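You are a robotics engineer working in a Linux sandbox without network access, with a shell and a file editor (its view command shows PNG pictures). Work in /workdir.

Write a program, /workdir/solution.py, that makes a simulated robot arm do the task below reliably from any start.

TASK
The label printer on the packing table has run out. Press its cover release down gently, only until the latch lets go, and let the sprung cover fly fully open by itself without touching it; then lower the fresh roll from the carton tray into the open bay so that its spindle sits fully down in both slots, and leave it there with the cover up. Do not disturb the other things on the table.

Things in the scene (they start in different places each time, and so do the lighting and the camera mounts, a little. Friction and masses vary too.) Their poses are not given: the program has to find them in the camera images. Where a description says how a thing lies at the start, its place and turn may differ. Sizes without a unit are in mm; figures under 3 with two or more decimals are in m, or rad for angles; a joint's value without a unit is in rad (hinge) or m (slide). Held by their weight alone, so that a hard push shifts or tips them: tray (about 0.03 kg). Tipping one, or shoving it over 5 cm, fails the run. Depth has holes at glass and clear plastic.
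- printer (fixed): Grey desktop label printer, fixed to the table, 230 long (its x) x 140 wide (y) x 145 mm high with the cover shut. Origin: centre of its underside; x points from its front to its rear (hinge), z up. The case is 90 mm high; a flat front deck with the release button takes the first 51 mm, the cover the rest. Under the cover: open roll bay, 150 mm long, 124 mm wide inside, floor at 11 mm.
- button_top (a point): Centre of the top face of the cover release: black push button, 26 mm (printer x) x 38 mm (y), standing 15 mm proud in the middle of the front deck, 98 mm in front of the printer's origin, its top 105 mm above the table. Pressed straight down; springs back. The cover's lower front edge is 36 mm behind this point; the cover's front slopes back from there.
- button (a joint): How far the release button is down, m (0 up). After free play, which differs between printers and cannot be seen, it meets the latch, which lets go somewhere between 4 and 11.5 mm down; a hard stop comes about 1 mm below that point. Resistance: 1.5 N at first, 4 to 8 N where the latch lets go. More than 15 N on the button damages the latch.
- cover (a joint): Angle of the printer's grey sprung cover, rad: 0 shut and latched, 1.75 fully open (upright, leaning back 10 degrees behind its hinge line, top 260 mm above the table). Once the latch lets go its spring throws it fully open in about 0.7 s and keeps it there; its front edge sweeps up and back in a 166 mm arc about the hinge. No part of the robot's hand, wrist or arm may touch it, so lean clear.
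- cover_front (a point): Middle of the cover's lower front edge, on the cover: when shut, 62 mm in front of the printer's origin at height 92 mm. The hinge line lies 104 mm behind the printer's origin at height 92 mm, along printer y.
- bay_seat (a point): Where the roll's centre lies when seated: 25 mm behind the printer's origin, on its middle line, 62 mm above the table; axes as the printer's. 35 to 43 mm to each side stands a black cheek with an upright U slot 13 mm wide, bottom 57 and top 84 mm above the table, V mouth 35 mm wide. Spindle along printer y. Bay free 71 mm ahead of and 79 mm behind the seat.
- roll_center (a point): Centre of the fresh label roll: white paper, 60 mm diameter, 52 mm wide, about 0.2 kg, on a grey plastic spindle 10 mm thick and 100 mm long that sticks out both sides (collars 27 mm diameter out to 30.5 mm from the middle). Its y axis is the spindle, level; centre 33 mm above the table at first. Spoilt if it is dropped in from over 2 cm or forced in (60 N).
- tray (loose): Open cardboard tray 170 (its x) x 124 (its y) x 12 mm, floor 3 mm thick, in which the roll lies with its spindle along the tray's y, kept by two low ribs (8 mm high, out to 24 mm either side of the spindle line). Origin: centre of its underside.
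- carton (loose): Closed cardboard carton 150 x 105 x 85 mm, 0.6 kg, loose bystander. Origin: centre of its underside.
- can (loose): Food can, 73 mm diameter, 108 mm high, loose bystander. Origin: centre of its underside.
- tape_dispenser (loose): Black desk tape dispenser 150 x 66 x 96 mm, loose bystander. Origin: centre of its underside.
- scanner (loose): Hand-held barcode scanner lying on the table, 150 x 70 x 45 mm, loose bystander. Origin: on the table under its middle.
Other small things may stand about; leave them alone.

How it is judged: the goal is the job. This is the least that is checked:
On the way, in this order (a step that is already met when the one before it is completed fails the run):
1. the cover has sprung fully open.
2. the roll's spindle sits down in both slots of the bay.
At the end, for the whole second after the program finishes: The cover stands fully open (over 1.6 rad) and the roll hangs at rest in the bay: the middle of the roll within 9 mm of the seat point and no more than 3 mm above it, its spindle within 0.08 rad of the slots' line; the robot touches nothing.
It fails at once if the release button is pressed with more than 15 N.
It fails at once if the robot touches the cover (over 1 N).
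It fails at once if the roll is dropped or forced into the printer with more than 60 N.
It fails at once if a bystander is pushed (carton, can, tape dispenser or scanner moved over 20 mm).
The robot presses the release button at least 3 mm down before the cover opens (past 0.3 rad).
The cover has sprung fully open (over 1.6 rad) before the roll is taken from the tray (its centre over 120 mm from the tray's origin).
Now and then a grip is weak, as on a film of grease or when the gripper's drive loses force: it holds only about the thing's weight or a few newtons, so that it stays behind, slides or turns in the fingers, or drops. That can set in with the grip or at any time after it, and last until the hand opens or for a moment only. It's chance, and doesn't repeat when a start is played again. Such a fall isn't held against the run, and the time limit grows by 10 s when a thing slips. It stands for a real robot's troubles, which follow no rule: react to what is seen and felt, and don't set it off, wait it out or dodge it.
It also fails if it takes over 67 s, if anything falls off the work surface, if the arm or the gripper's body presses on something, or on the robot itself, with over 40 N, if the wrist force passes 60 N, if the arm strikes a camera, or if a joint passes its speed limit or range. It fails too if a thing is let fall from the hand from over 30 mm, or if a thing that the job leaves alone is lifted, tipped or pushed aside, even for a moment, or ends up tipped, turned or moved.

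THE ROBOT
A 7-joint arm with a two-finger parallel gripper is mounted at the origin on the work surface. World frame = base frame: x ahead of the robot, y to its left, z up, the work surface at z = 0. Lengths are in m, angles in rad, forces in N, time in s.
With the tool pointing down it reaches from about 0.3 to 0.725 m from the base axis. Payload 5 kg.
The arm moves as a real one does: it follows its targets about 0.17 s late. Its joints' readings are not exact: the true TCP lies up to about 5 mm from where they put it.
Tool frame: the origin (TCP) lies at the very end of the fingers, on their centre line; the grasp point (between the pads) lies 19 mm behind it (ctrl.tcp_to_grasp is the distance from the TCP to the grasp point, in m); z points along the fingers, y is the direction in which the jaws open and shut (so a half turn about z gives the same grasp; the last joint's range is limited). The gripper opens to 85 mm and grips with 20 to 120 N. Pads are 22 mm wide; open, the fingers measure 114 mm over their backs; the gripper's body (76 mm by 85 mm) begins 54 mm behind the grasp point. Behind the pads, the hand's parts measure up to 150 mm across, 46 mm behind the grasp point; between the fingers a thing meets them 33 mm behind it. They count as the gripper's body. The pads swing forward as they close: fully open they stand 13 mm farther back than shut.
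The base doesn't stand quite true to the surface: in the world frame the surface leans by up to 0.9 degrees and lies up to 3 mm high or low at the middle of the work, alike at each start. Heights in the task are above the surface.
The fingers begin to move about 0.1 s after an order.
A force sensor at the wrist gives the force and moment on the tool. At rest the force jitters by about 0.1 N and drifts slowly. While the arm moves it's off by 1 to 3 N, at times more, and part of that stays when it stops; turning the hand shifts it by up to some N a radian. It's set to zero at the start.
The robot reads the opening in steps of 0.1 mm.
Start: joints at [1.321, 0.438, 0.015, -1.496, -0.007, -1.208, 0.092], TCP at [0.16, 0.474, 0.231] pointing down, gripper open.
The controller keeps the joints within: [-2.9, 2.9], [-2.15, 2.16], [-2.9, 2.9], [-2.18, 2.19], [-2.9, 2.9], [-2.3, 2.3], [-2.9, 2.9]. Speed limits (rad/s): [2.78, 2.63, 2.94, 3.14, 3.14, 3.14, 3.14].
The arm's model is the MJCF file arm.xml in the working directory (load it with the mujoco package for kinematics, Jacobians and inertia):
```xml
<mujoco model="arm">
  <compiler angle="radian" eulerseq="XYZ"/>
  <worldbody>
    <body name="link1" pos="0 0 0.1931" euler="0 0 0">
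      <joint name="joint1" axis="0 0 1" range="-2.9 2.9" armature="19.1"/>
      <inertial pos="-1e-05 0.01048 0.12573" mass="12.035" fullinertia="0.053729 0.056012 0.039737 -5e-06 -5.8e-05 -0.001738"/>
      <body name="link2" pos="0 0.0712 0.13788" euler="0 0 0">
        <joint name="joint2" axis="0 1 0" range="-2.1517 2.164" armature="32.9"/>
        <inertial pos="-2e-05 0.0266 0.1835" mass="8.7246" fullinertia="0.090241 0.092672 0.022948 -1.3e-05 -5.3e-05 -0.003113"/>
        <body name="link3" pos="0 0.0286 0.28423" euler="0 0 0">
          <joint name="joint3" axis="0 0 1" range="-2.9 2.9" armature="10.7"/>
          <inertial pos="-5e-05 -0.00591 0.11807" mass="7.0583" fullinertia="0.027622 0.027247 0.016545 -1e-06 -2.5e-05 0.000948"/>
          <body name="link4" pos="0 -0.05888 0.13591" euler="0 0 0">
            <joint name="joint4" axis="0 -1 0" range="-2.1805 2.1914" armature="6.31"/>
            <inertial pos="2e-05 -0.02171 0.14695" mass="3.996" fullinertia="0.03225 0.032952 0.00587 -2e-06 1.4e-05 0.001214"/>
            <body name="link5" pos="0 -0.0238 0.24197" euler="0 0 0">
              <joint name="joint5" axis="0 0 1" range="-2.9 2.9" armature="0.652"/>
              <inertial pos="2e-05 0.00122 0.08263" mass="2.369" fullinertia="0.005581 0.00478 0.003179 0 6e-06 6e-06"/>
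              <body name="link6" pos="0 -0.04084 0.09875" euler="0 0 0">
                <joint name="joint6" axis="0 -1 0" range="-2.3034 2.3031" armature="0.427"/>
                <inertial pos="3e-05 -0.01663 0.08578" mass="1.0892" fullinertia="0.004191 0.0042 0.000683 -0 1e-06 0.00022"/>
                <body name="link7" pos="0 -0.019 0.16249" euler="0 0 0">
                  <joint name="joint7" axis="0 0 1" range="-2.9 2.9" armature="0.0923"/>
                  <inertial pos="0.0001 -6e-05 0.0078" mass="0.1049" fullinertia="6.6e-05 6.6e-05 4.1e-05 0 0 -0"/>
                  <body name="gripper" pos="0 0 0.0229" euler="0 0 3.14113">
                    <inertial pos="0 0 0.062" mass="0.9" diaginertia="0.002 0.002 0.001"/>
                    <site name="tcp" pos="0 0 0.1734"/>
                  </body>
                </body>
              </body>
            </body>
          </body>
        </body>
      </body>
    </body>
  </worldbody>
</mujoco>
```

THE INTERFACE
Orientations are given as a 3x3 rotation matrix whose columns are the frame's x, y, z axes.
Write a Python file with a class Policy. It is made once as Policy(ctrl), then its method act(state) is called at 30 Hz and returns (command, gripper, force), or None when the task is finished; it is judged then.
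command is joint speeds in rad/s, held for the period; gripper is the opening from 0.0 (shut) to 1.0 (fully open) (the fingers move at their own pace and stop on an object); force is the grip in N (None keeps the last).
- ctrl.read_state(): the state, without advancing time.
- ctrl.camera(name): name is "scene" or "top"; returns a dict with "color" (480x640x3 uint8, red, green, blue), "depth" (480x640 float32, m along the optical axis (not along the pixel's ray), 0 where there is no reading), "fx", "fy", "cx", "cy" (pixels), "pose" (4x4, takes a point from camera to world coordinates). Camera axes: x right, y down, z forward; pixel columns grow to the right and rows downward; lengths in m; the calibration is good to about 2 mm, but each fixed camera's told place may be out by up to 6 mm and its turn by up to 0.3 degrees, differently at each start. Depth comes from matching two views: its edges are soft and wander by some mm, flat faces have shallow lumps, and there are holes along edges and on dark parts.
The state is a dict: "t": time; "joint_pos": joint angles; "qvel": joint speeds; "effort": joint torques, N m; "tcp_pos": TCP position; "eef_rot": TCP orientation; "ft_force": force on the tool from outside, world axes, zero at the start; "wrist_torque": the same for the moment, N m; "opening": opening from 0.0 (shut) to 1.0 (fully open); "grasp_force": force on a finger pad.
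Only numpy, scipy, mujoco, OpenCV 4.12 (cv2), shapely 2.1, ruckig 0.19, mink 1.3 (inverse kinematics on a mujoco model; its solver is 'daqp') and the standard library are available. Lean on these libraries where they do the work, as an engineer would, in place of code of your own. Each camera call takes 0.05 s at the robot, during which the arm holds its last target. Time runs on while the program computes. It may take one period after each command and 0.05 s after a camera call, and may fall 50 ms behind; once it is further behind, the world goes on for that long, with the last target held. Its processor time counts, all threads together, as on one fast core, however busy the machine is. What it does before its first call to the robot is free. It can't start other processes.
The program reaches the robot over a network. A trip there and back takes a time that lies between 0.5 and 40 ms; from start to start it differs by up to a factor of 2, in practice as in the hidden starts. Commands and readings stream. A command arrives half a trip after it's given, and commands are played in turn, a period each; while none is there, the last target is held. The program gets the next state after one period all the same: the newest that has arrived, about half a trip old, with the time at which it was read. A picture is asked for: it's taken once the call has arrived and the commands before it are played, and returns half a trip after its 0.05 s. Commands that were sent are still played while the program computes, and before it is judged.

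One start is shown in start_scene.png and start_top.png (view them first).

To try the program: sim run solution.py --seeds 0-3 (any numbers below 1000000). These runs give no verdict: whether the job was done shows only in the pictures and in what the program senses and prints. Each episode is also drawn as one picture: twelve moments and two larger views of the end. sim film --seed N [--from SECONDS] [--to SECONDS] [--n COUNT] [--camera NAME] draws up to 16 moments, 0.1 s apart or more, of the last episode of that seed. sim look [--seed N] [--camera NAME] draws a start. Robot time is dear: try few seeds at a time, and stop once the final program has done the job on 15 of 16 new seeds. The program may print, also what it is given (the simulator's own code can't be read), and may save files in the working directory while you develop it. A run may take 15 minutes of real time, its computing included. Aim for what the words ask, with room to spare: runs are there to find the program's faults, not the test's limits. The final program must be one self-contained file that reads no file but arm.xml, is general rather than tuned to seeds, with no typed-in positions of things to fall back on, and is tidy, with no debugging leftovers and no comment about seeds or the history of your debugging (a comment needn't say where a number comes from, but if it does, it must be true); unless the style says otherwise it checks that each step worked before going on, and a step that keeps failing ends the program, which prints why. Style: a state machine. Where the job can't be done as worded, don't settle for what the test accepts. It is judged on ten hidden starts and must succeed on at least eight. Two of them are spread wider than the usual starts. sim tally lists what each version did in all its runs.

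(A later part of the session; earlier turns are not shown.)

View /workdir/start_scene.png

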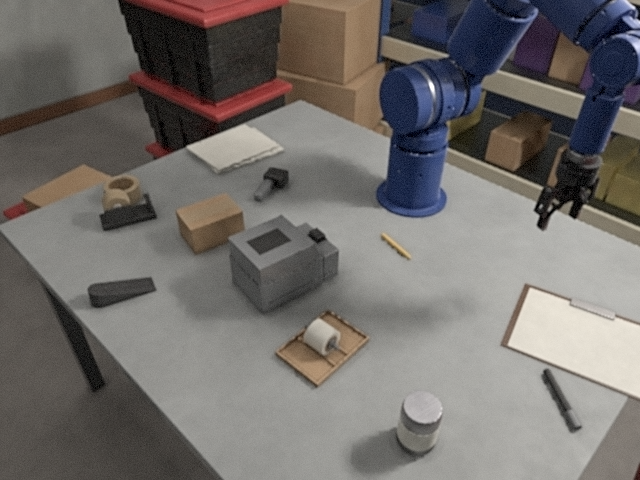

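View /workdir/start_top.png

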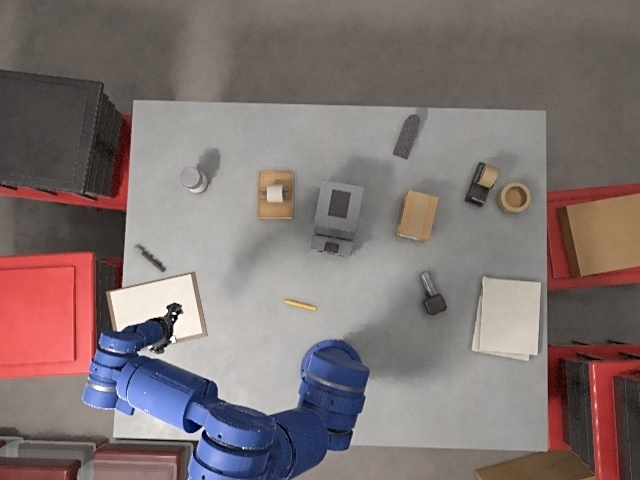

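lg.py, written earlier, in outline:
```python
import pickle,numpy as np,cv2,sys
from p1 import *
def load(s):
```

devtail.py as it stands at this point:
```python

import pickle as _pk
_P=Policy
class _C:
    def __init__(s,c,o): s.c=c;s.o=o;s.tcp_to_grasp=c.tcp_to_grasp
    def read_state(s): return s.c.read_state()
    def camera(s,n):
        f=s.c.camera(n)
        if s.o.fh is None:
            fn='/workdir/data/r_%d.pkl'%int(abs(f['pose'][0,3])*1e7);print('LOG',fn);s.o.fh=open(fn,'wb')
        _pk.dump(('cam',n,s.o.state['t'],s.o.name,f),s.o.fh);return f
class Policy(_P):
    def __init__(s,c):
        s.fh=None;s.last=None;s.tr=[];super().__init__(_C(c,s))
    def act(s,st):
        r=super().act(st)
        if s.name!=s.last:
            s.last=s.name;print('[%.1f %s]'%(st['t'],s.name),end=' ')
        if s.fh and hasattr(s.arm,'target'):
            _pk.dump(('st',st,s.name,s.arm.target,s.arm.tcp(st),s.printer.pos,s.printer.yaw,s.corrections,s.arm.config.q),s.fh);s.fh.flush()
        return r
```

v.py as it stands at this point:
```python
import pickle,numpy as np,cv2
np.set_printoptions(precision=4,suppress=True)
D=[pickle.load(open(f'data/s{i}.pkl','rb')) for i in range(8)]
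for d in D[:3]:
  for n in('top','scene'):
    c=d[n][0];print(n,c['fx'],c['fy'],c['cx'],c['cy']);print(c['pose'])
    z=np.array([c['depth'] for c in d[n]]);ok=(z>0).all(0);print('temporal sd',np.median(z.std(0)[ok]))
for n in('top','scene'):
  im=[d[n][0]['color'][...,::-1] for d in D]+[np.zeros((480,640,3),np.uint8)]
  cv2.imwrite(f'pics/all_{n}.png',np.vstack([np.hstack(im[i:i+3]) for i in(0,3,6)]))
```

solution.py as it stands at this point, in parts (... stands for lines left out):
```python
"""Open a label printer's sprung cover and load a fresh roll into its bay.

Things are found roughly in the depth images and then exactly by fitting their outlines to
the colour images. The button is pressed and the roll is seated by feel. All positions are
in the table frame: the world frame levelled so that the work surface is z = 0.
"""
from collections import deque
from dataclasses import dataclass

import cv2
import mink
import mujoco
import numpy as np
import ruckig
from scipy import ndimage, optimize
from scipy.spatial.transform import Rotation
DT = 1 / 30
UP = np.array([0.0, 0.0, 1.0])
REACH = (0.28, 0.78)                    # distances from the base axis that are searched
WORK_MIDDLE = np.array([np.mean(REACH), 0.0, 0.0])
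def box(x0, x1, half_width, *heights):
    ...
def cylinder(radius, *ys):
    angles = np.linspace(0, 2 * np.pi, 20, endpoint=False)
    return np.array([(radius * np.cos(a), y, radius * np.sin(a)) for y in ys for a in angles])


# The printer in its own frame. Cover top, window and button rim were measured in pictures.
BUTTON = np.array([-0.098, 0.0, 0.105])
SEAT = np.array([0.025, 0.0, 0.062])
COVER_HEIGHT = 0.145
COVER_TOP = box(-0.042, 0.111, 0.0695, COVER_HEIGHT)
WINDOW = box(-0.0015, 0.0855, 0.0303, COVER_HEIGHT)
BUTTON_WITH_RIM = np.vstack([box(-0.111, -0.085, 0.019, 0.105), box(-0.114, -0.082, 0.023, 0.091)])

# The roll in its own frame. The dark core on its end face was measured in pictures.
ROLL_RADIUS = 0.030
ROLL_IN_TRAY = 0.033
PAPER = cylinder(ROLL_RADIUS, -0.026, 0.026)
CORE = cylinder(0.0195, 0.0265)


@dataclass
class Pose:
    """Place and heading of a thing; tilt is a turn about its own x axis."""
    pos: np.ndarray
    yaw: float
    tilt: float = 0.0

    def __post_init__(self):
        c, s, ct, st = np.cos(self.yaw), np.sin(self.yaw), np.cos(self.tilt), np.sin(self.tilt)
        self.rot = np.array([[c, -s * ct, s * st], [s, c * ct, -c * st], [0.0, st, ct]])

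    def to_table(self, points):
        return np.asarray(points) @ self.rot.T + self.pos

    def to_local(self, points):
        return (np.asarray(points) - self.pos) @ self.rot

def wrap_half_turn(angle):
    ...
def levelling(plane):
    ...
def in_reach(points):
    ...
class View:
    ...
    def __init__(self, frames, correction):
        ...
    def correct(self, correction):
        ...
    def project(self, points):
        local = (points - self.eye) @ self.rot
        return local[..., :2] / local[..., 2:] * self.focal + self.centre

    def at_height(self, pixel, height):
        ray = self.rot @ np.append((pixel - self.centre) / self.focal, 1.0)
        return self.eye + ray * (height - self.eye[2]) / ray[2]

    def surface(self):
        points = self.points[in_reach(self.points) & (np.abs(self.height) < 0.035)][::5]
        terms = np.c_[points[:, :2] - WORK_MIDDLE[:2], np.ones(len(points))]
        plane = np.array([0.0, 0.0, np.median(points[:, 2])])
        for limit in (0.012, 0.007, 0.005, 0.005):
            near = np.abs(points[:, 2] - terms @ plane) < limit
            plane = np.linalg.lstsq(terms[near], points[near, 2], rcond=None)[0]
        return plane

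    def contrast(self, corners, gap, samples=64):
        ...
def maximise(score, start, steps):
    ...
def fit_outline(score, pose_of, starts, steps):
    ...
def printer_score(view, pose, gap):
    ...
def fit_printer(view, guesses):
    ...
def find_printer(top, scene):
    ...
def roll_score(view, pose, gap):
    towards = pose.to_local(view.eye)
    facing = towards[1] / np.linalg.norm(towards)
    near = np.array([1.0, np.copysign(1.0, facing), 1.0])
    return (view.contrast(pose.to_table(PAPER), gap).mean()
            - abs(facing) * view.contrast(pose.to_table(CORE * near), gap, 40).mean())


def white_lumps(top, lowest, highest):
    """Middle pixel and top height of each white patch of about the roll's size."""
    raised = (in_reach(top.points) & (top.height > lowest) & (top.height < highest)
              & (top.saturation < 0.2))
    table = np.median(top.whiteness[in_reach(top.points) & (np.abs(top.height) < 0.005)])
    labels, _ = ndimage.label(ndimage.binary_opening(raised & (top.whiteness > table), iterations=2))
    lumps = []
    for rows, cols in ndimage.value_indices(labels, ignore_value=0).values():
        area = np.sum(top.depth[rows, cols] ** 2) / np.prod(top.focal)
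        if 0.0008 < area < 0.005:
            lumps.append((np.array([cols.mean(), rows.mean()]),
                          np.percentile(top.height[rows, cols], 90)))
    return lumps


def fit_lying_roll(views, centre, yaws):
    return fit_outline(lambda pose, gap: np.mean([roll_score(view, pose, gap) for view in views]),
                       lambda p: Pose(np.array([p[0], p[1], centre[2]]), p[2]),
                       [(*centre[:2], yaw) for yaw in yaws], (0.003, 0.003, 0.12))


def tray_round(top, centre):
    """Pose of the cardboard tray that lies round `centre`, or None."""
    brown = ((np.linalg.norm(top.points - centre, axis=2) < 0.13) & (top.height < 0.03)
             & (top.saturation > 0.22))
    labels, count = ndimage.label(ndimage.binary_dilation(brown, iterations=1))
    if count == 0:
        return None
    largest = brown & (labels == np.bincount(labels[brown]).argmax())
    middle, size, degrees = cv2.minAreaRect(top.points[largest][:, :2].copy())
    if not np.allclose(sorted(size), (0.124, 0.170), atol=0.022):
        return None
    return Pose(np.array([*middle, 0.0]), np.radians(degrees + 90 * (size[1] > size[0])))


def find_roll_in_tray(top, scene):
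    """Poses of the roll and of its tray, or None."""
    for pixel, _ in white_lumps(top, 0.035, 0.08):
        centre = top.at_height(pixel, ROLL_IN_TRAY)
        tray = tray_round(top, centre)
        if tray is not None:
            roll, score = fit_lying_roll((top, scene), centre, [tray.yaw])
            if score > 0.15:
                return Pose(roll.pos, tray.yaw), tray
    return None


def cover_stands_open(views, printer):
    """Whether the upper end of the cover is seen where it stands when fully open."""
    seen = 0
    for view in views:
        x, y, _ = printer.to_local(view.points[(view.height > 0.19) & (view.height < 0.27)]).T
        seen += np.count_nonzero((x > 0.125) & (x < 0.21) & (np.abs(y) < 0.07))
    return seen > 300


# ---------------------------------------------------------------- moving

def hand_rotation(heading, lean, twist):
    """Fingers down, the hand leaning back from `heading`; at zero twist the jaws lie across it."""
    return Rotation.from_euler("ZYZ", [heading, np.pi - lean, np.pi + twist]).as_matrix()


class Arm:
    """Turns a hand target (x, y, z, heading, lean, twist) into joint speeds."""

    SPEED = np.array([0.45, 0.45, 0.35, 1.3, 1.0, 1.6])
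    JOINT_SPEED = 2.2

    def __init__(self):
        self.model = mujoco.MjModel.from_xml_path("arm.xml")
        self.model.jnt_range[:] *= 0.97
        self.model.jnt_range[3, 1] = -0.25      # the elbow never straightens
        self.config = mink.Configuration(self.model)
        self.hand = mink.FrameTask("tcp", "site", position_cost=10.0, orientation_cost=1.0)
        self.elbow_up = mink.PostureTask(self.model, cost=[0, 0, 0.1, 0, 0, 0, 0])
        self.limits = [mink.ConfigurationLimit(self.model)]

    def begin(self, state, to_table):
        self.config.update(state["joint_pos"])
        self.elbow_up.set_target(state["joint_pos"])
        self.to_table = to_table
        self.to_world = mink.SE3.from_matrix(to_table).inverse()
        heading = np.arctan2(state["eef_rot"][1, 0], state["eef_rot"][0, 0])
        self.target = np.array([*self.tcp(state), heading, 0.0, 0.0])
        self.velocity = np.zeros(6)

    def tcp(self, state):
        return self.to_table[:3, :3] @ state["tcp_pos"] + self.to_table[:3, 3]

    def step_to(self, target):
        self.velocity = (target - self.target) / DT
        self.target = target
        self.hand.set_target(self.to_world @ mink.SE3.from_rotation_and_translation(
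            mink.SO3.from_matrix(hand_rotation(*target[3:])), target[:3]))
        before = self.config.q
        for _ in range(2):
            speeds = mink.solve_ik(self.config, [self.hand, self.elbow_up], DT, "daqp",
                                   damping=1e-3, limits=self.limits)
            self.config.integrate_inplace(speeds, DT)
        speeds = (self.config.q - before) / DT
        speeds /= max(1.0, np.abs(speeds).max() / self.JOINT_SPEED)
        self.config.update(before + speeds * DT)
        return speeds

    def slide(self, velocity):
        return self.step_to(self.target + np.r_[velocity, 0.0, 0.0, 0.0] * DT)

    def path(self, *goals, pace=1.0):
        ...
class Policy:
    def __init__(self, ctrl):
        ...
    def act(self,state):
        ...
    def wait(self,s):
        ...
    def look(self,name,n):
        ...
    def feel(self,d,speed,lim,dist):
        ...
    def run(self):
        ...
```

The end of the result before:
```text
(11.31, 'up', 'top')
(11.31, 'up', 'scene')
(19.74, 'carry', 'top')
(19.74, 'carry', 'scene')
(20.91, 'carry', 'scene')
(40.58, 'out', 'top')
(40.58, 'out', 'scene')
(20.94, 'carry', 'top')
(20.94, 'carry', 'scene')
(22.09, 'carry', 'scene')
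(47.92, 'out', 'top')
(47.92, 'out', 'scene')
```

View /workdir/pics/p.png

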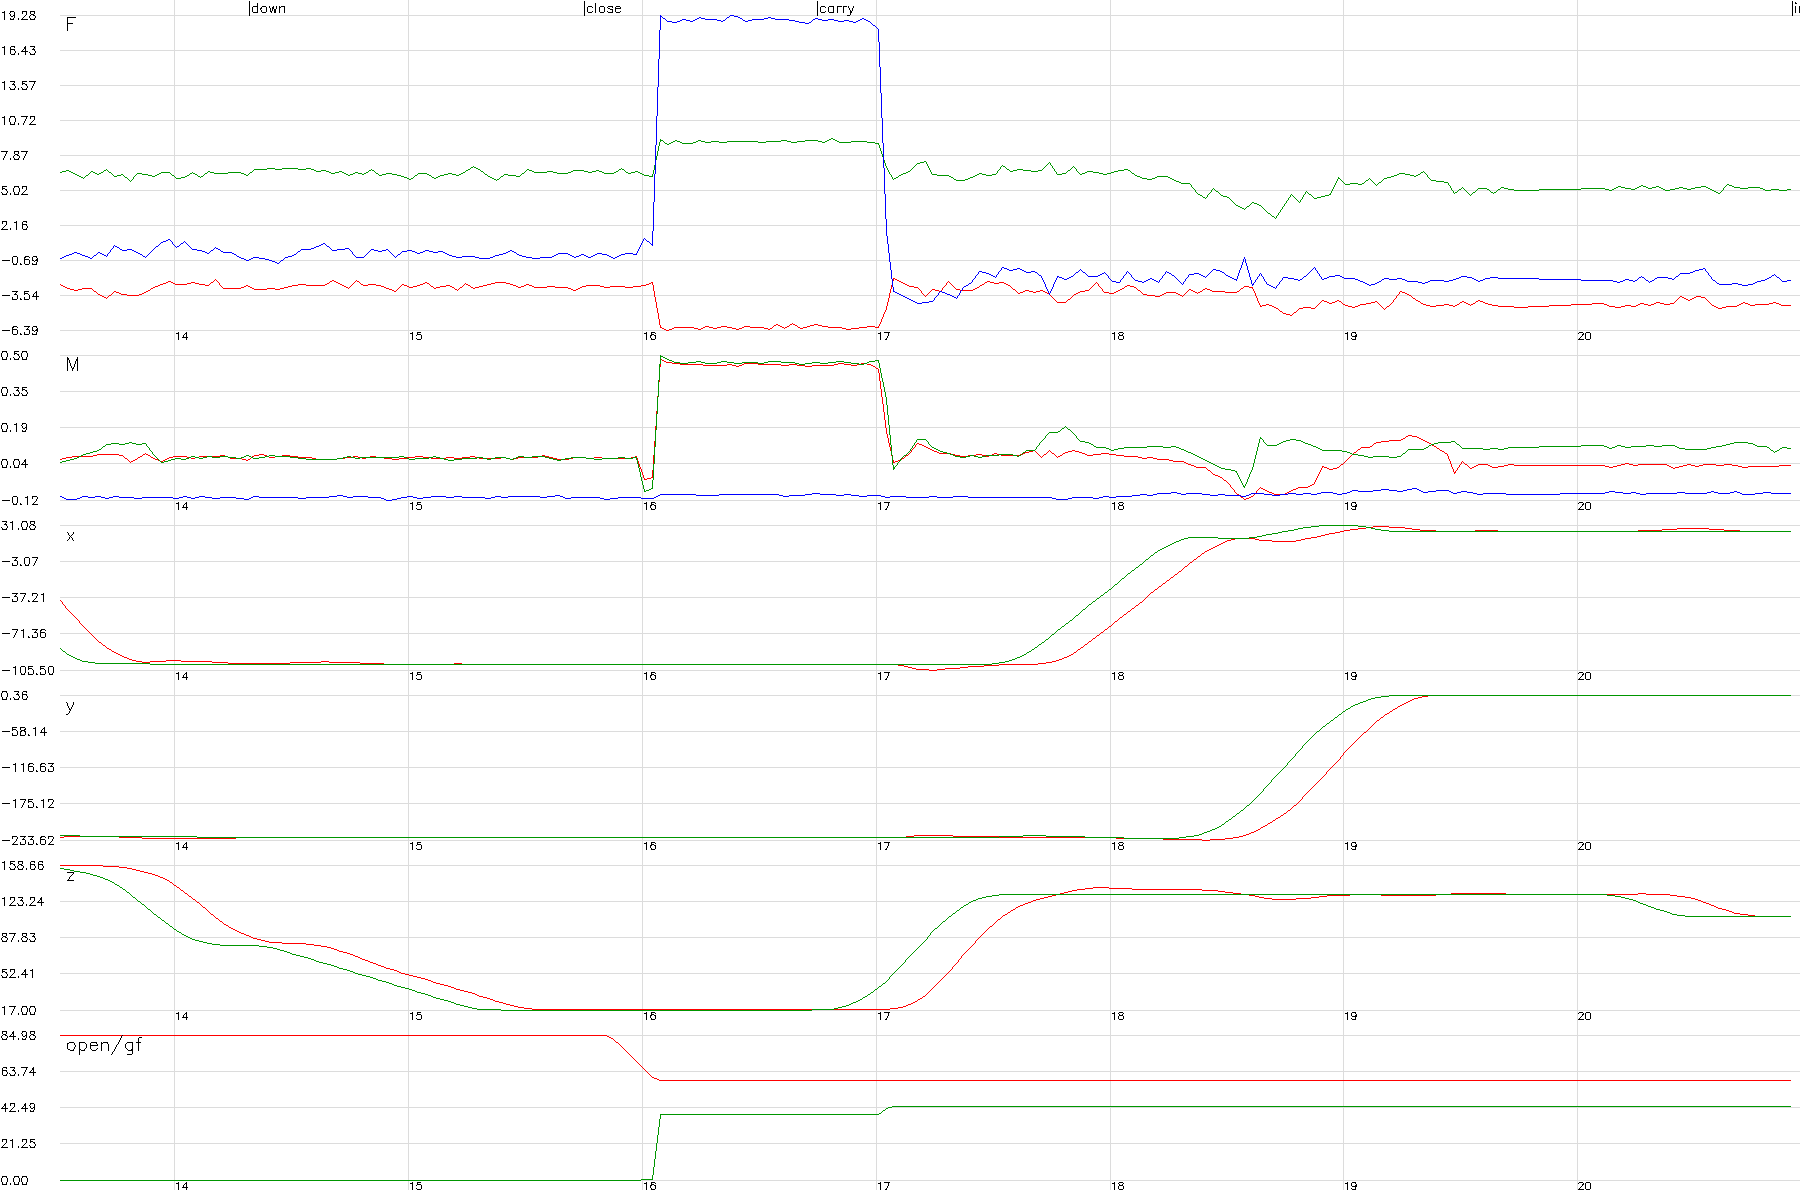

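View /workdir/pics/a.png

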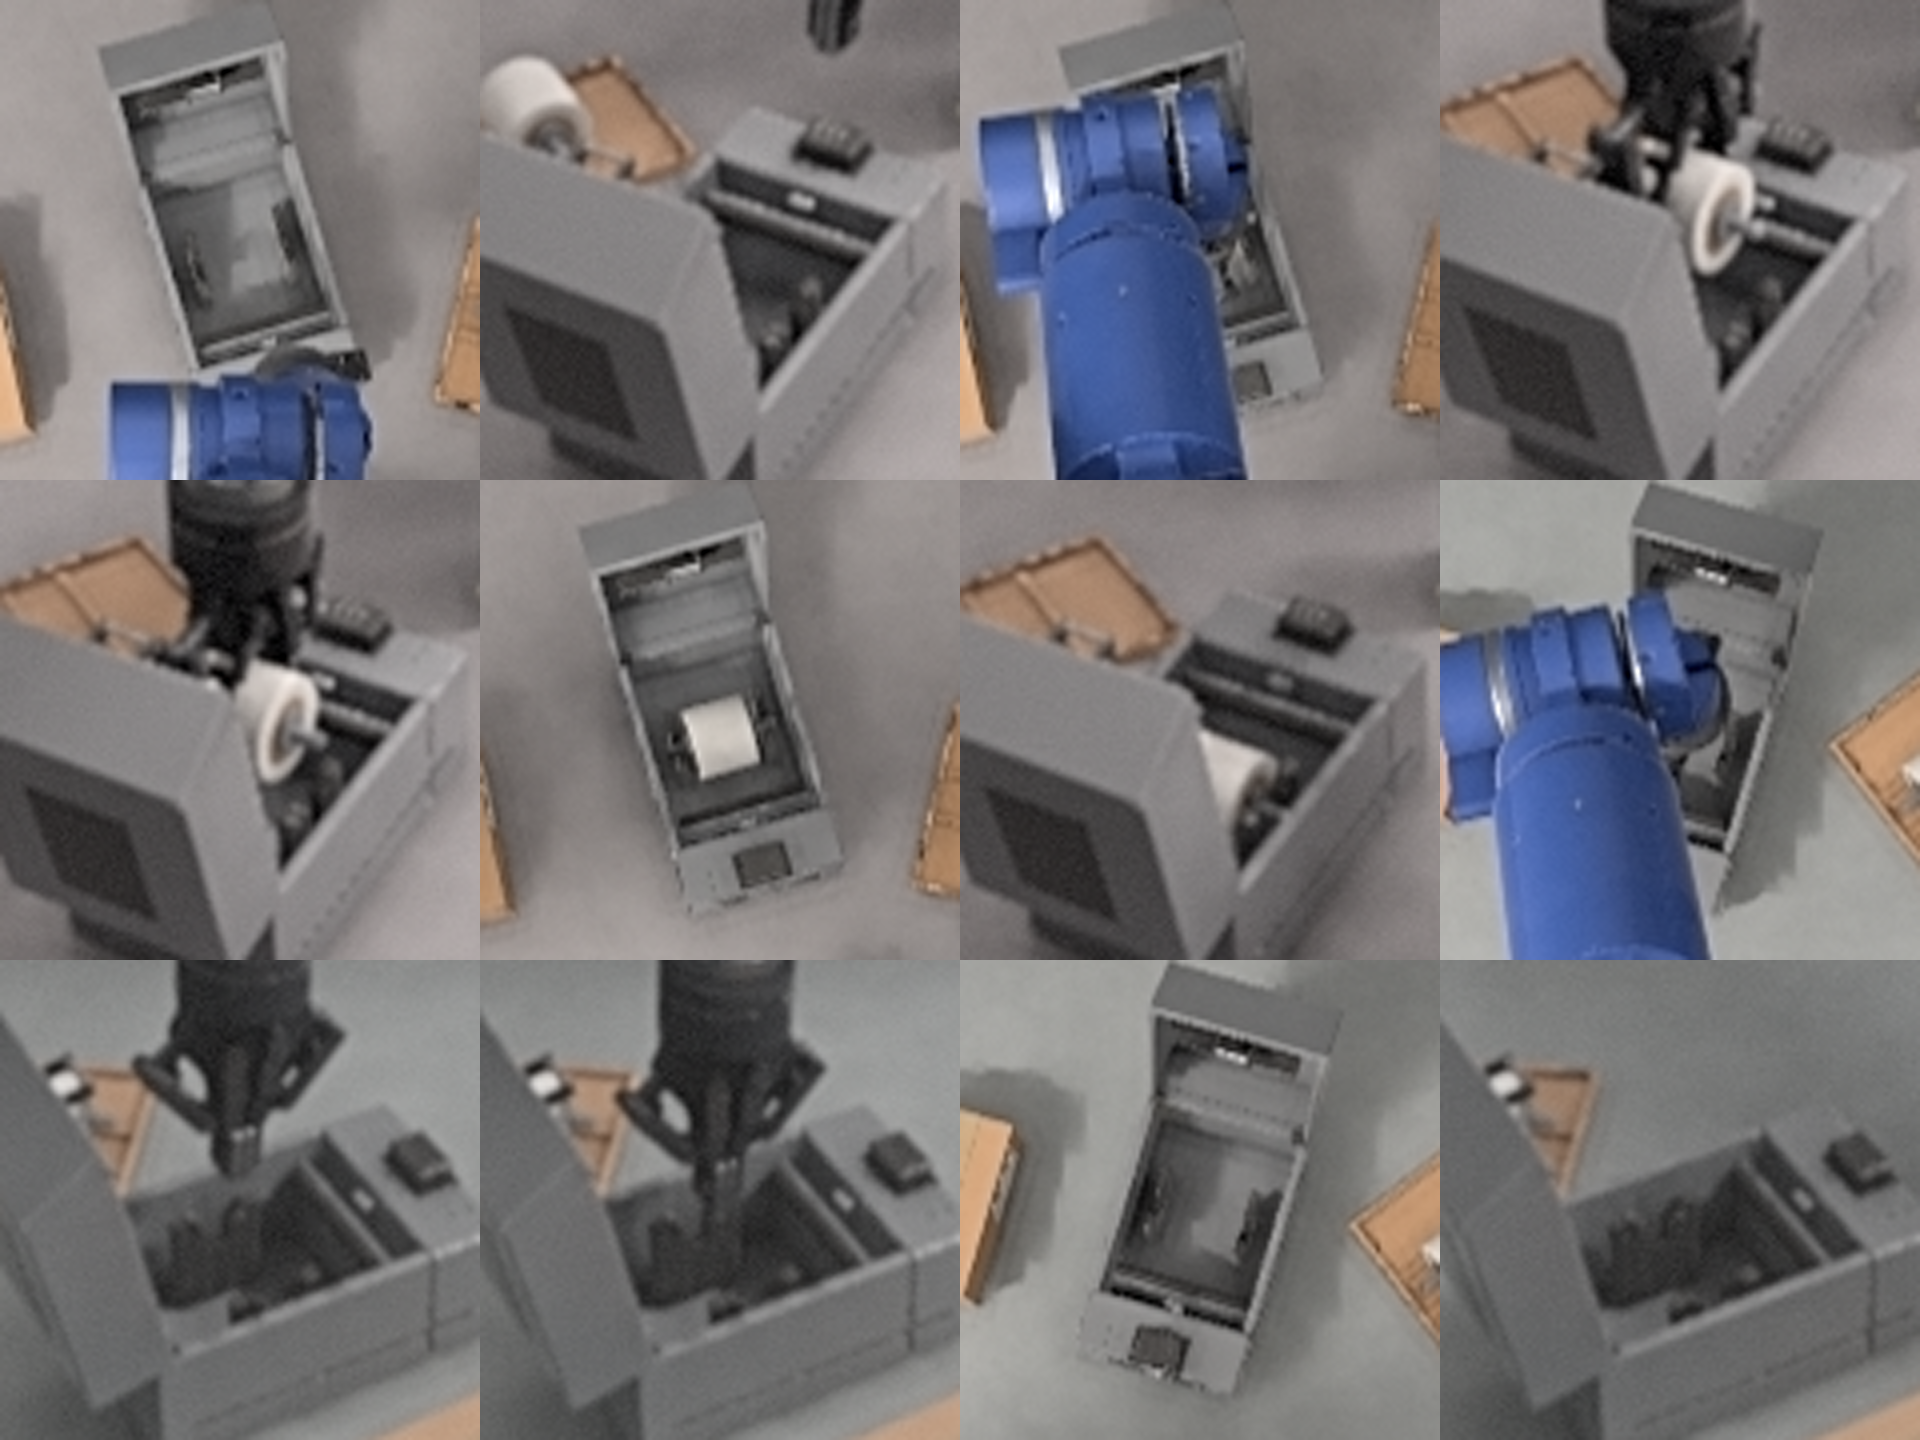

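```bash
cd /workdir; python3 - <<'E'
s=open('p1.py').read()
s=s.replace("from collections import deque","from collections import Counter, deque")
s=s.replace('''    def surface(self):
''','''    def sample(self, image, points):
        pixels = np.moveaxis(self.project(points), -1, 0)[::-1]
        return ndimage.map_coordinates(image, pixels, order=1, mode="nearest")

    def sees(self, points):
        """Whether most of the points have nothing well in front of them."""
        ahead = (points - self.eye) @ self.rot[:, 2] - self.sample(self.depth, points)
        return np.mean(ahead > 0.08) < 0.3

    def surface(self):
''')
s=s.replace("CORE = cylinder(0.0195, 0.0265)\n","""CORE = cylinder(0.0195, 0.0265)
CROWN = np.array([[(x, y, np.sqrt(ROLL_RADIUS ** 2 - x ** 2)) for y in np.linspace(-0.016, 0.016, 9)]
                  for x in np.linspace(-0.016, 0.016, 9)])
""")
a=s.index("def white_lumps");b=s.index("def fit_lying_roll")
s=s[:a]+'''def white_lumps(top, highest):
    """Yields the rough centre of each raised white patch of about the roll's size."""
    near = in_reach(top.points)
    raised = near & (top.height > 0.035) & (top.height < highest) & (top.saturation < 0.22)
    table = np.median(top.whiteness[near & (np.abs(top.height) < 0.005)])
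    for brightness in (1.1, 0.8):
        white = raised & (top.whiteness > brightness * table)
        labels, _ = ndimage.label(ndimage.binary_opening(white, iterations=3))
        for rows, cols in ndimage.value_indices(labels, ignore_value=0).values():
            area = np.sum(top.depth[rows, cols] ** 2) / np.prod(top.focal)
            if 0.0015 < area < 0.005:
                height = np.percentile(top.height[rows, cols], 85) - ROLL_RADIUS
                yield top.at_height(np.array([cols.mean(), rows.mean()]), max(height, ROLL_RADIUS))


'''+s[b:]
a=s.index("def find_roll_in_tray");b=s.index("def cover_stands_open")
s=s[:a]+'''def find_roll_in_tray(top, scene):
    """The roll's pose between the ribs of its tray, or None."""
    for centre in white_lumps(top, 0.08):
        yaw = tray_heading(top, centre)
        if yaw is not None:
            roll, score = fit_lying_roll((top, scene), np.append(centre[:2], ROLL_IN_TRAY), [yaw])
            if score > 0.15:
                return Pose(roll.pos, (roll.yaw + yaw) / 2)
    return None


def seen_height(top, roll):
    """Height of the roll's centre according to the depth of its upper side."""
    return np.nanmedian(top.sample(top.height, roll.to_table(CROWN)) - CROWN[..., 2])


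def roundness(top, roll):
    """Near 1 if the paper's shading changes across the spindle, near -1 if along it."""
    shade = top.sample(top.whiteness, roll.to_table(CROWN))
    across, along = shade.mean(axis=1).std(), shade.mean(axis=0).std()
    return (across - along) / (across + along + 1.0)


def find_loose_roll(top, scene, may_be_at):
    """The roll's pose wherever it has come to lie, or None."""
    best, best_score = None, 0.2
    for centre in filter(may_be_at, white_lumps(top, 0.17)):
        views = [top, scene] if scene.sees(centre + PAPER) else [top]
        for yaw in np.radians(np.arange(0, 180, 45)):
            roll, score = fit_lying_roll(views, centre, [yaw])
            score += 0.15 * roundness(top, roll)
            if score > best_score:
                best, best_score = roll, score
    return best


def roll_is_seated(top, printer):
    roll, score = fit_lying_roll([top], printer.to_table(SEAT), [printer.yaw])
    offset = printer.to_local([*roll.pos[:2], seen_height(top, roll)]) - SEAT
    turn = wrap_half_turn(roll.yaw - printer.yaw)
    print(f"bay seen: match {score:.2f}, {np.round(offset * 1000, 1)} mm and {turn:.3f} rad off the seat")
    return score > 0.2 and np.all(np.abs(offset) < 0.008) and abs(turn) < 0.12


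'''+s[b:]
s=s.replace('''def tray_round(top, centre):
    """Pose of the''','''def tray_heading(top, centre):
    """Heading of the''').replace("    middle, size, degrees = cv2.minAreaRect(top.points[largest]","    _, size, degrees = cv2.minAreaRect(top.points[largest]").replace("return Pose(np.array([*middle, 0.0]), np.radians(degrees + 90 * (size[1] > size[0])))","return np.radians(degrees + 90 * (size[1] > size[0]))")
a=s.index('    """Place and heading');b=s.index("    def to_table")
s=s[:a]+'''    """Place and heading of an upright thing."""
    pos: np.ndarray
    yaw: float

    def __post_init__(self):
        c, s = np.cos(self.yaw), np.sin(self.yaw)
        self.rot = np.array([[c, -s, 0.0], [s, c, 0.0], [0.0, 0.0, 1.0]])

'''+s[b:]
open('p1.py','w').write(s)
s=open('p2.py').read()
s=s.replace('''        self.to_world = mink.SE3.from_matrix(to_table).inverse()
''','').replace('''        self.hand.set_target(self.to_world @ mink.SE3.from_rotation_and_translation(
            mink.SO3.from_matrix(hand_rotation(*target[3:])), target[:3]))
''','''        pose = np.eye(4)
        pose[:3, :3], pose[:3, 3] = hand_rotation(*target[3:]), target[:3]
        self.hand.set_target(mink.SE3.from_matrix(np.linalg.solve(self.to_table, pose)))
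''').replace('''    def step_to(''','''    def correct_height(self, error):
        """Allow, without moving, for the hand's height having read too high by `error`."""
        self.to_table[2, 3] -= error
        self.target[2] -= error

    def step_to(''').replace('''    def path(''','''    def shifted(self, shift):
        return self.target + np.r_[shift, 0.0, 0.0, 0.0]

    def at_height(self, height):
        return self.shifted(UP * (height - self.target[2]))

    def path(''').replace("self.step_to(self.target + np.r_[velocity, 0.0, 0.0, 0.0] * DT)","self.step_to(self.shifted(velocity * DT))")
open('p2.py','w').write(s)
E
cat > p3.py <<'E'
# ---------------------------------------------------------------- the job

TRAVEL_HEIGHT = 0.175                   # TCP heights
CARRY_HEIGHT = 0.135
CLEAR_OF_COVER = 0.02                   # printer x at which the hand can pass the open cover
PRESS_LEAN = 0.3
BAY_LEAN = 0.08
PAD_HALF_WIDTH = 0.011
PRESS_LIMIT = 9.5                       # N
FULL_OPENING = 0.085
BAY_OPENING = 0.072
GRIP = 35.0                             # N
HOLD_DEPTH = 0.018                      # from the TCP back to the held roll's centre
MOST_VISITS = {"press_button": 3, "survey": 3, "lower_roll": 8}
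USUAL_MOST_VISITS = 5


class GiveUp(Exception):
    """The job cannot go on."""


class RollLost(Exception):
    """The roll has left the fingers."""


class Policy:
    """A state machine. Each state yields joint speeds and returns the state that follows."""

    def __init__(self, ctrl):
        cv2.setNumThreads(1)
        self.ctrl = ctrl
        self.arm = Arm()
        self.jaws = FULL_OPENING
        self.wrenches = deque(maxlen=8)
        self.corrections = {}
        self.state = self.zero = self.home = None
        self.printer = self.roll = self.roll_at_first = self.first_view = None
        self.sidesteps = 0
        self.step = self.survey
        self.machine = self.run()

    def act(self, state):
        self.state = state
        self.wrenches.append(np.r_[state["ft_force"], state["wrist_torque"]])
        speeds = next(self.machine, None)
        return None if speeds is None else (speeds, self.jaws / FULL_OPENING, GRIP)

    def run(self):
        visits = Counter()
        while self.step is not None:
            name = self.step.__name__
            visits[name] += 1
            try:
                if visits[name] > MOST_VISITS.get(name, USUAL_MOST_VISITS):
                    raise GiveUp("this step keeps failing")
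                self.step = yield from self.step()
            except RollLost:
                print(f"the roll slipped out of the fingers in {name}")
                self.step = self.search_for_roll
            except GiveUp as reason:
                print(f"giving up in {name}: {reason}")
                return
        print("done: the roll is seated and the cover is open")

    # ---- senses

    def look(self, camera, count=4):
        frames = [self.ctrl.camera(camera) for _ in range(count)]
        return View(frames, self.corrections.get(camera, np.eye(4)))

    def height(self):
        return self.arm.tcp(self.state)[2]

    def felt(self, samples=1):
        """Force and moment since the last taring, in the printer's axes."""
        wrench = np.mean(list(self.wrenches)[-samples:], axis=0) - self.zero
        return wrench.reshape(2, 3) @ self.printer.rot

    def has_roll(self):
        return abs(self.state["opening"] * FULL_OPENING - 2 * ROLL_RADIUS) < 0.005

    def grip_is_firm(self):
        return self.state["grasp_force"] > GRIP / 2

    # ---- motions

    def wait(self, seconds):
        for _ in range(round(seconds / DT)):
            yield self.arm.slide(np.zeros(3))

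    def tare(self):
        yield from self.wait(0.6)
        self.zero = np.mean(self.wrenches, axis=0)

    def over_printer(self, point, lean, twist):
        return np.r_[self.printer.to_table(point), self.printer.yaw, lean, twist]

    def route(self, goal, height):
        """Waypoints up to `height`, past the front of the open cover and down to `goal`."""
        start, end = self.arm.at_height(height), goal.copy()
        end[2] = max(height, goal[2])
        detour = []
        for point in (start, end):
            behind = self.printer.to_local(point[:3])[0] - CLEAR_OF_COVER
            if behind > 0.015:
                detour.append(point - np.r_[self.printer.rot[:, 0] * behind, 0.0, 0.0, 0.0])
        return [start, *detour, end, goal]

    def descend(self, height, speed):
        """Go straight down; returns whether `height` was reached without meeting anything."""
        while self.arm.target[2] > height + 1e-4:
            if np.linalg.norm(self.felt(2)[0]) > 5.0:
                return False
            yield self.arm.slide(-UP * min(speed, 0.004 + 3 * (self.arm.target[2] - height)))
        return True

    def holding(self, motion):
        for speeds in motion:
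            yield speeds
            if not self.has_roll():
                raise RollLost

    # ---- states

    def survey(self):
        """Level both cameras on the table, make them agree on the printer, and find the roll."""
        yield np.zeros(7)
        views = {camera: self.look(camera) for camera in ("top", "scene")}
        planes = {camera: view.surface() for camera, view in views.items()}
        corrections = {camera: levelling(plane) for camera, plane in planes.items()}
        for camera, view in views.items():
            view.correct(corrections[camera])
        sightings = find_printer(*views.values())
        if sightings is None:
            print("the printer was not found")
            return self.survey
        self.printer = Pose(np.mean([seen.pos for seen in sightings], axis=0),
                            np.angle(sum(np.exp(1j * seen.yaw) for seen in sightings)))
        for (camera, view), seen in zip(views.items(), sightings):
            corrections[camera][:3, 3] += self.printer.pos - seen.pos
            view.correct(corrections[camera])
        self.roll = self.roll_at_first = find_roll_in_tray(*views.values())
        if self.roll is None:
            print("the roll was not found in a tray")
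            return self.survey
        self.corrections, self.first_view = corrections, views["top"]
        # The cameras give the table's slope; its height is taken from touching the button.
        self.arm.begin(self.state, levelling(np.mean(list(planes.values()), axis=0) * (1, 1, 0)))
        self.home = self.arm.target.copy()
        return self.press_button

    def press_button(self):
        """Press with shut fingers, leaning clear of the cover, until the resistance dips."""
        self.jaws = 0.0
        start = self.over_printer(BUTTON + (0.007, 0.0, 0.013), PRESS_LEAN, 0.0)
        above = np.r_[start[:2], TRAVEL_HEIGHT, start[3:]]
        yield from self.arm.path(above, start)
        yield from self.tare()
        touch = BUTTON[2] + PAD_HALF_WIDTH * np.sin(PRESS_LEAN)
        last_free, peak = self.height(), 0.0
        while self.height() > touch - 0.022:
            force, steady = self.felt()[0, 2], self.felt(5)[0, 2]
            peak = max(peak, steady)
            if force > PRESS_LIMIT:
                break
            if peak > 3.0 and force < peak - 1.0:
                yield from self.wait(0.1)
                break
            if force < 0.7:
                last_free = self.height()
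            speed = 0.006 if force < 0.7 else np.interp(steady, (2.0, 3.5), (0.003, 0.0015))
            yield self.arm.slide(-UP * speed)
        print(f"button pressed {1000 * (last_free - self.height()):.1f} mm, resistance {peak:.1f} N")
        yield from self.arm.path(self.arm.shifted(UP * 0.014), pace=0.08)
        yield from self.arm.path(above)
        yield from self.wait(0.2)
        if not cover_stands_open([self.look("top", 1), self.look("scene", 1)], self.printer):
            print("the cover did not spring open")
            return self.press_button
        self.arm.correct_height(np.clip(last_free - touch, -0.007, 0.007))
        return self.reach_for_roll

    def reach_for_roll(self):
        """Bring the open fingers down either side of the paper."""
        yaw = self.printer.yaw + wrap_half_turn(self.roll.yaw - self.printer.yaw)
        wrist_turns = [np.arctan2(pos[1], pos[0]) - heading for pos, heading in
                       ((self.roll.pos, yaw), (self.printer.pos, self.printer.yaw))]
        twist = -np.copysign(np.pi / 2, sum(wrist_turns))
        in_bay = np.all(np.abs(self.printer.to_local(self.roll.pos) - SEAT)[:2] < 0.07)
        self.jaws = BAY_OPENING if in_bay else FULL_OPENING
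        over = np.r_[self.roll.pos + UP * 0.025, yaw, BAY_LEAN if in_bay else 0.0, twist]
        yield from self.arm.path(*self.route(over, TRAVEL_HEIGHT))
        yield from self.tare()
        if not (yield from self.descend(self.roll.pos[2] - HOLD_DEPTH, 0.03)):
            print("the fingers met something on the way down to the roll")
            return self.search_for_roll
        return self.grip_roll

    def grip_roll(self):
        self.jaws, self.sidesteps = 0.0, 0
        yield from self.wait(0.6)
        if not self.has_roll():
            print("the fingers did not close on the roll")
            return self.search_for_roll
        return self.lift_roll if self.grip_is_firm() else self.renew_grip

    def renew_grip(self):
        print("the grip feels weak: taking hold again")
        self.jaws = BAY_OPENING
        yield from self.wait(0.5)
        return self.grip_roll

    def lift_roll(self):
        height = max(CARRY_HEIGHT, self.arm.target[2] + 0.02)
        for speeds in self.holding(self.arm.path(self.arm.at_height(height))):
            yield speeds
            if self.has_roll() and not self.grip_is_firm():
                print("the grip weakened during the lift")
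                return self.put_roll_back
        return self.carry_roll

    def carry_roll(self):
        over = self.over_printer((*SEAT[:2], 0.105), BAY_LEAN, self.arm.target[5])
        yield from self.holding(self.arm.path(*self.route(over, self.arm.target[2]), pace=0.7))
        return self.lower_roll

    def lower_roll(self):
        """Lower the spindle, yielding to the V mouths, until it will go no further."""
        yield from self.holding(self.tare())
        yield from self.holding(self.feel_into_slots())
        above_seat = self.height() + HOLD_DEPTH - SEAT[2]
        print(f"the roll came to rest {1000 * above_seat:.1f} mm above the seat")
        if -0.008 < above_seat < 0.016:     # the roll may have slid some way down the pads
            return self.release_roll
        return self.sidestep if above_seat > 0 and self.sidesteps < 3 else self.put_roll_back

    def feel_into_slots(self):
        heights = deque(maxlen=round(1.5 / DT))
        deadline = self.state["t"] + 18.0
        while self.state["t"] < deadline:
            force = self.felt(2)[0]
            above_seat = self.height() + HOLD_DEPTH - SEAT[2]
            if force[2] > 4.0:
                heights.append(above_seat)
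            stuck = len(heights) == heights.maxlen and heights[0] - above_seat < 0.0005
            landed = force[2] > 5.0 and not 0.005 < above_seat < 0.03
            if landed or stuck or above_seat < -0.01:
                return
            sideways = np.clip(0.001 * (force[:2] - np.clip(force[:2], -0.8, 0.8)), -0.004, 0.004)
            speed = np.interp(above_seat, (0.003, 0.008, 0.025, 0.035), (0.003, 0.006, 0.006, 0.01))
            downward = speed * np.clip(1 - force[2] / 7.0, -0.5, 1.0)
            yield self.arm.slide(self.printer.rot @ np.append(sideways, -downward))

    def sidestep(self):
        """A collar or the paper rests on a cheek: the wrist moment tells which cheek to leave."""
        force, moment = self.felt(4)
        side = np.sign(moment[0] - SENSOR_TO_ROLL * force[1])
        on_paper = self.height() + HOLD_DEPTH - SEAT[2] > 0.038
        away = self.printer.rot[:, 1] * -side * (0.011 if on_paper else 0.006)
        self.sidesteps += 1
        yield from self.holding(self.arm.path(self.arm.shifted(UP * 0.007)))
        yield from self.holding(self.arm.path(self.arm.shifted(away)))
        return self.lower_roll

    def release_roll(self):
        self.jaws = BAY_OPENING
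        yield from self.wait(0.5)
        yield from self.arm.path(self.arm.shifted(UP * 0.045), pace=0.2)
        return self.inspect

    def inspect(self):
        aside = self.over_printer((BUTTON[0] - 0.03, 0.0, TRAVEL_HEIGHT), PRESS_LEAN, self.arm.target[5])
        yield from self.arm.path(*self.route(aside, TRAVEL_HEIGHT))
        yield from self.wait(0.3)
        top = self.look("top")
        if not cover_stands_open([top, self.look("scene", 1)], self.printer):
            raise GiveUp("the cover no longer stands open")
        return None if roll_is_seated(top, self.printer) else self.search_for_roll

    def put_roll_back(self):
        """Set the roll down where it was taken from, to take it afresh."""
        print("setting the roll down again")
        yaw = self.arm.target[3] + wrap_half_turn(self.roll.yaw - self.arm.target[3])
        over = np.r_[self.roll.pos, yaw, self.arm.target[4:]]
        moved = np.linalg.norm(over[:2] - self.arm.target[:2]) > 0.005
        yield from self.holding(self.arm.path(*(self.route(over, CARRY_HEIGHT) if moved else [over])))
        yield from self.holding(self.tare())
        yield from self.holding(self.descend(self.roll.pos[2] - HOLD_DEPTH, 0.01))
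        return self.search_for_roll

    def search_for_roll(self):
        """Let go, clear the cameras' view and find where the roll has come to rest."""
        self.jaws = max(self.jaws, BAY_OPENING)
        yield from self.arm.path(self.arm.shifted(UP * 0.003))
        yield from self.wait(0.3)
        yield from self.arm.path(self.arm.at_height(CARRY_HEIGHT), pace=0.4)
        yield from self.arm.path(*self.route(self.home, TRAVEL_HEIGHT))
        before = None
        for _ in range(6):
            yield from self.wait(0.2)
            top = self.look("top", 3)
            if roll_is_seated(top, self.printer):
                return None
            roll = find_loose_roll(top, self.look("scene", 3), self.may_be_roll)
            if roll and before and np.linalg.norm((roll.pos - before.pos)[:2]) < 0.003:
                break
            before = roll
        else:
            raise GiveUp("the roll is not to be seen at rest within reach")
        if not room_for_hand(top, roll):
            raise GiveUp("the roll lies where the hand cannot take it without hitting something")
        self.roll = roll
        return self.reach_for_roll

    def may_be_roll(self, centre):
        """Rules out the other things, which have stood where they are since the start."""
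        if np.linalg.norm(centre - self.roll_at_first.pos) < 0.06:
            return True
        if np.linalg.norm((centre - self.printer.pos)[:2]) < 0.12:
            return True
        crown = centre + UP * ROLL_RADIUS
        return self.first_view.sample(self.first_view.height, crown[None])[0] < crown[2] - 0.025
E
sed -i 's/^MOST_VISITS/SENSOR_TO_ROLL = 0.17\nMOST_VISITS/' p3.py
python3 - <<'E'
s=open('/workdir/p1.py').read()
s=s.replace('''def roll_is_seated''','''def room_for_hand(top, roll):
    x, y, z = roll.to_local(top.points[top.height > 0.02]).T
    under_fingers = (np.abs(x) > 0.044) & (np.abs(x) < 0.056) & (np.abs(y) < 0.015) & (z > 0.0)
    under_knuckles = (np.abs(x) < 0.075) & (np.abs(y) < 0.022) & (z > 0.042)
    under_body = (np.hypot(x, y) < 0.046) & (z > 0.05)
    return np.count_nonzero(under_fingers | under_knuckles | under_body) < 10


def roll_is_seated''')
open('/workdir/p1.py','w').write(s)
s=open('/workdir/devtail.py').read()
s=s.replace("    def act(s,st):","    @property\n    def name(s): return s.step.__name__ if s.step else 'end'\n    def act(s,st):").replace("s.arm.target,","s.arm.target.copy(),")
open('/workdir/devtail.py','w').write(s)
E
cat p1.py p2.py p3.py > solution.py
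cat > t3.py <<'E'
from lg import *
from solution import *
import time
for i in range(8):
    d=pickle.load(open(f'data/s{i}.pkl','rb'))
    V=[View(d[n][:3],np.eye(4)) for n in('top','scene')];L=[levelling(v.surface()) for v in V]
    for v,l in zip(V,L):v.correct(l)
    ps=find_printer(*V);mean=np.mean([p.pos for p in ps],0)
    for v,l,p in zip(V,L,ps): l[:3,3]+=mean-p.pos;v.correct(l)
    r=find_roll_in_tray(*V);t=time.process_time();a=find_loose_roll(*V,lambda c:True);t=time.process_time()-t;V[1].sees=lambda p:False;b=find_loose_roll(*V,lambda c:True)
    print(i,r.pos,a.pos-r.pos,b.pos-r.pos,np.degrees(wrap_half_turn(np.array([r.yaw,a.yaw,b.yaw,tray_heading(V[0],r.pos)]))).round(1),roundness(V[0],r).round(2),room_for_hand(V[0],r),round(t,2),cover_stands_open(V,Pose(mean,ps[0].yaw)))
for s in (0,1):
  S,C,P,cor=load(s);k=list(C)[-2];v=View(C[k],cor['top']);print(roll_is_seated(v,P));r=find_loose_roll(v,View(C[list(C)[-1]],cor['scene']),lambda c:True);print(r,room_for_hand(v,r))
# reach
for goal in ([.70,0,.175,0,.08,1.57],[.62,.4,.175,-.5,0,-1.57],[.6,-.42,.175,.8,0,1.57],[.6,-.42,.015,.8,0,1.57],[.34,0,.1,.5,.3,0],[.32,0,.175,.5,.3,1.57]):
    A=Arm();A.begin(d['st'],np.eye(4));t=time.process_time();v=np.array(list(A.path(np.array(goal))));T=A.config.get_transform_frame_to_world('tcp','site')
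    print(goal,T.translation()-goal[:3],Rotation.from_matrix(T.rotation().as_matrix().T@hand_rotation(*goal[3:])).magnitude(),A.config.q.round(2),abs(v).max().round(2),round((time.process_time()-t)/len(v),4))
E
OMP_NUM_THREADS=1 python3 t3.py
```

```text
0 [ 0.5108 -0.163   0.033 ] [0.0001 0.0004 0.0014] [-0.0001  0.0014  0.0012] [36.  35.  37.9 37.1] 0.68 True 0.68 False
1 [ 0.5456 -0.2045  0.033 ] [0.0001 0.0001 0.0006] [ 0.0009 -0.0003  0.0004] [-16.  -16.9 -17.  -15.1] 0.46 True 0.35 False
2 [ 0.5285 -0.2917  0.033 ] [-0.0004 -0.0011 -0.002 ] [ 0.001 -0.001 -0.002] [-17.5 -17.4 -16.2 -17.2] 0.62 True 0.62 False
3 [ 0.5733 -0.355   0.033 ] [0.0002 0.0012 0.0024] [-0.0011  0.0014  0.0029] [-5.1 -6.  -5.1 -4.7] 0.51 True 0.37 False
4 [ 0.614 -0.274  0.033] [-0.0002 -0.0002 -0.0011] [-0.0001 -0.0002 -0.0014] [-17.1 -17.5 -18.1 -16.6] 0.85 True 0.46 False
5 [0.4247 0.3519 0.033 ] [-0.0007 -0.0001 -0.0012] [ 0.0015  0.001  -0.0012] [-18.  -18.1 -19.9 -18.2] 0.77 True 0.38 False
6 [0.5743 0.396  0.033 ] [-0.0001 -0.0001 -0.0004] [ 0.     -0.     -0.0004] [-3.3 -3.6 -2.6 -2.7] 0.8 True 0.23 False
7 [ 0.4742 -0.3135  0.033 ] [-0.0001 -0.0004 -0.0008] [ 0.0012 -0.0006 -0.0008] [-15.7 -15.  -15.6 -16.3] 0.81 True 0.24 False
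bay seen: match 0.18, [  2.2  -6.7 -77. ] mm and -0.028 rad off the seat
False
Pose(pos=array([ 0.5049, -0.1659,  0.0313]), yaw=np.float64(0.6271050589028055)) True
bay seen: match 0.61, [-2.   0.8 -0.3] mm and 0.004 rad off the seat
True
Pose(pos=array([0.6027, 0.05  , 0.0622]), yaw=np.float64(0.27640633022237887)) True
[0.7, 0, 0.175, 0, 0.08, 1.57] [-0.  0. -0.] 3.9626734283486625e-10 [ 0.06  0.91  0.02 -0.82 -0.02 -1.33  1.64] 1.52 0.0003
[0.62, 0.4, 0.175, -0.5, 0, -1.57] [-0.0004 -0.0003 -0.0001] 0.018102209668937313 [ 0.62  1.18  0.12 -0.25 -0.11 -1.7  -0.42] 1.94 0.0003
[0.6, -0.42, 0.175, 0.8, 0, 1.57] [-0.0002  0.0001 -0.0001] 0.007242719470263695 [-0.56  1.18  0.05 -0.25 -0.05 -1.7   0.23] 2.2 0.0002
[0.6, -0.42, 0.015, 0.8, 0, 1.57] [-0.  0. -0.] 2.2690792559640757e-08 [-0.56  1.26  0.02 -0.56 -0.01 -1.32  0.22] 1.97 0.0002
[0.34, 0, 0.1, 0.5, 0.3, 0] [ 0.0008 -0.0002  0.0001] 0.02816991666002661 [ 0.46  0.52 -0.72 -2.12  0.98 -0.64 -1.48] 2.2 0.0002
[0.32, 0, 0.175, 0.5, 0.3, 1.57] [ 0.0009 -0.0003  0.0003] 0.033265958868003834 [ 0.62  0.22 -0.73 -2.12  0.51 -0.7   0.63] 2.2 0.0002
```

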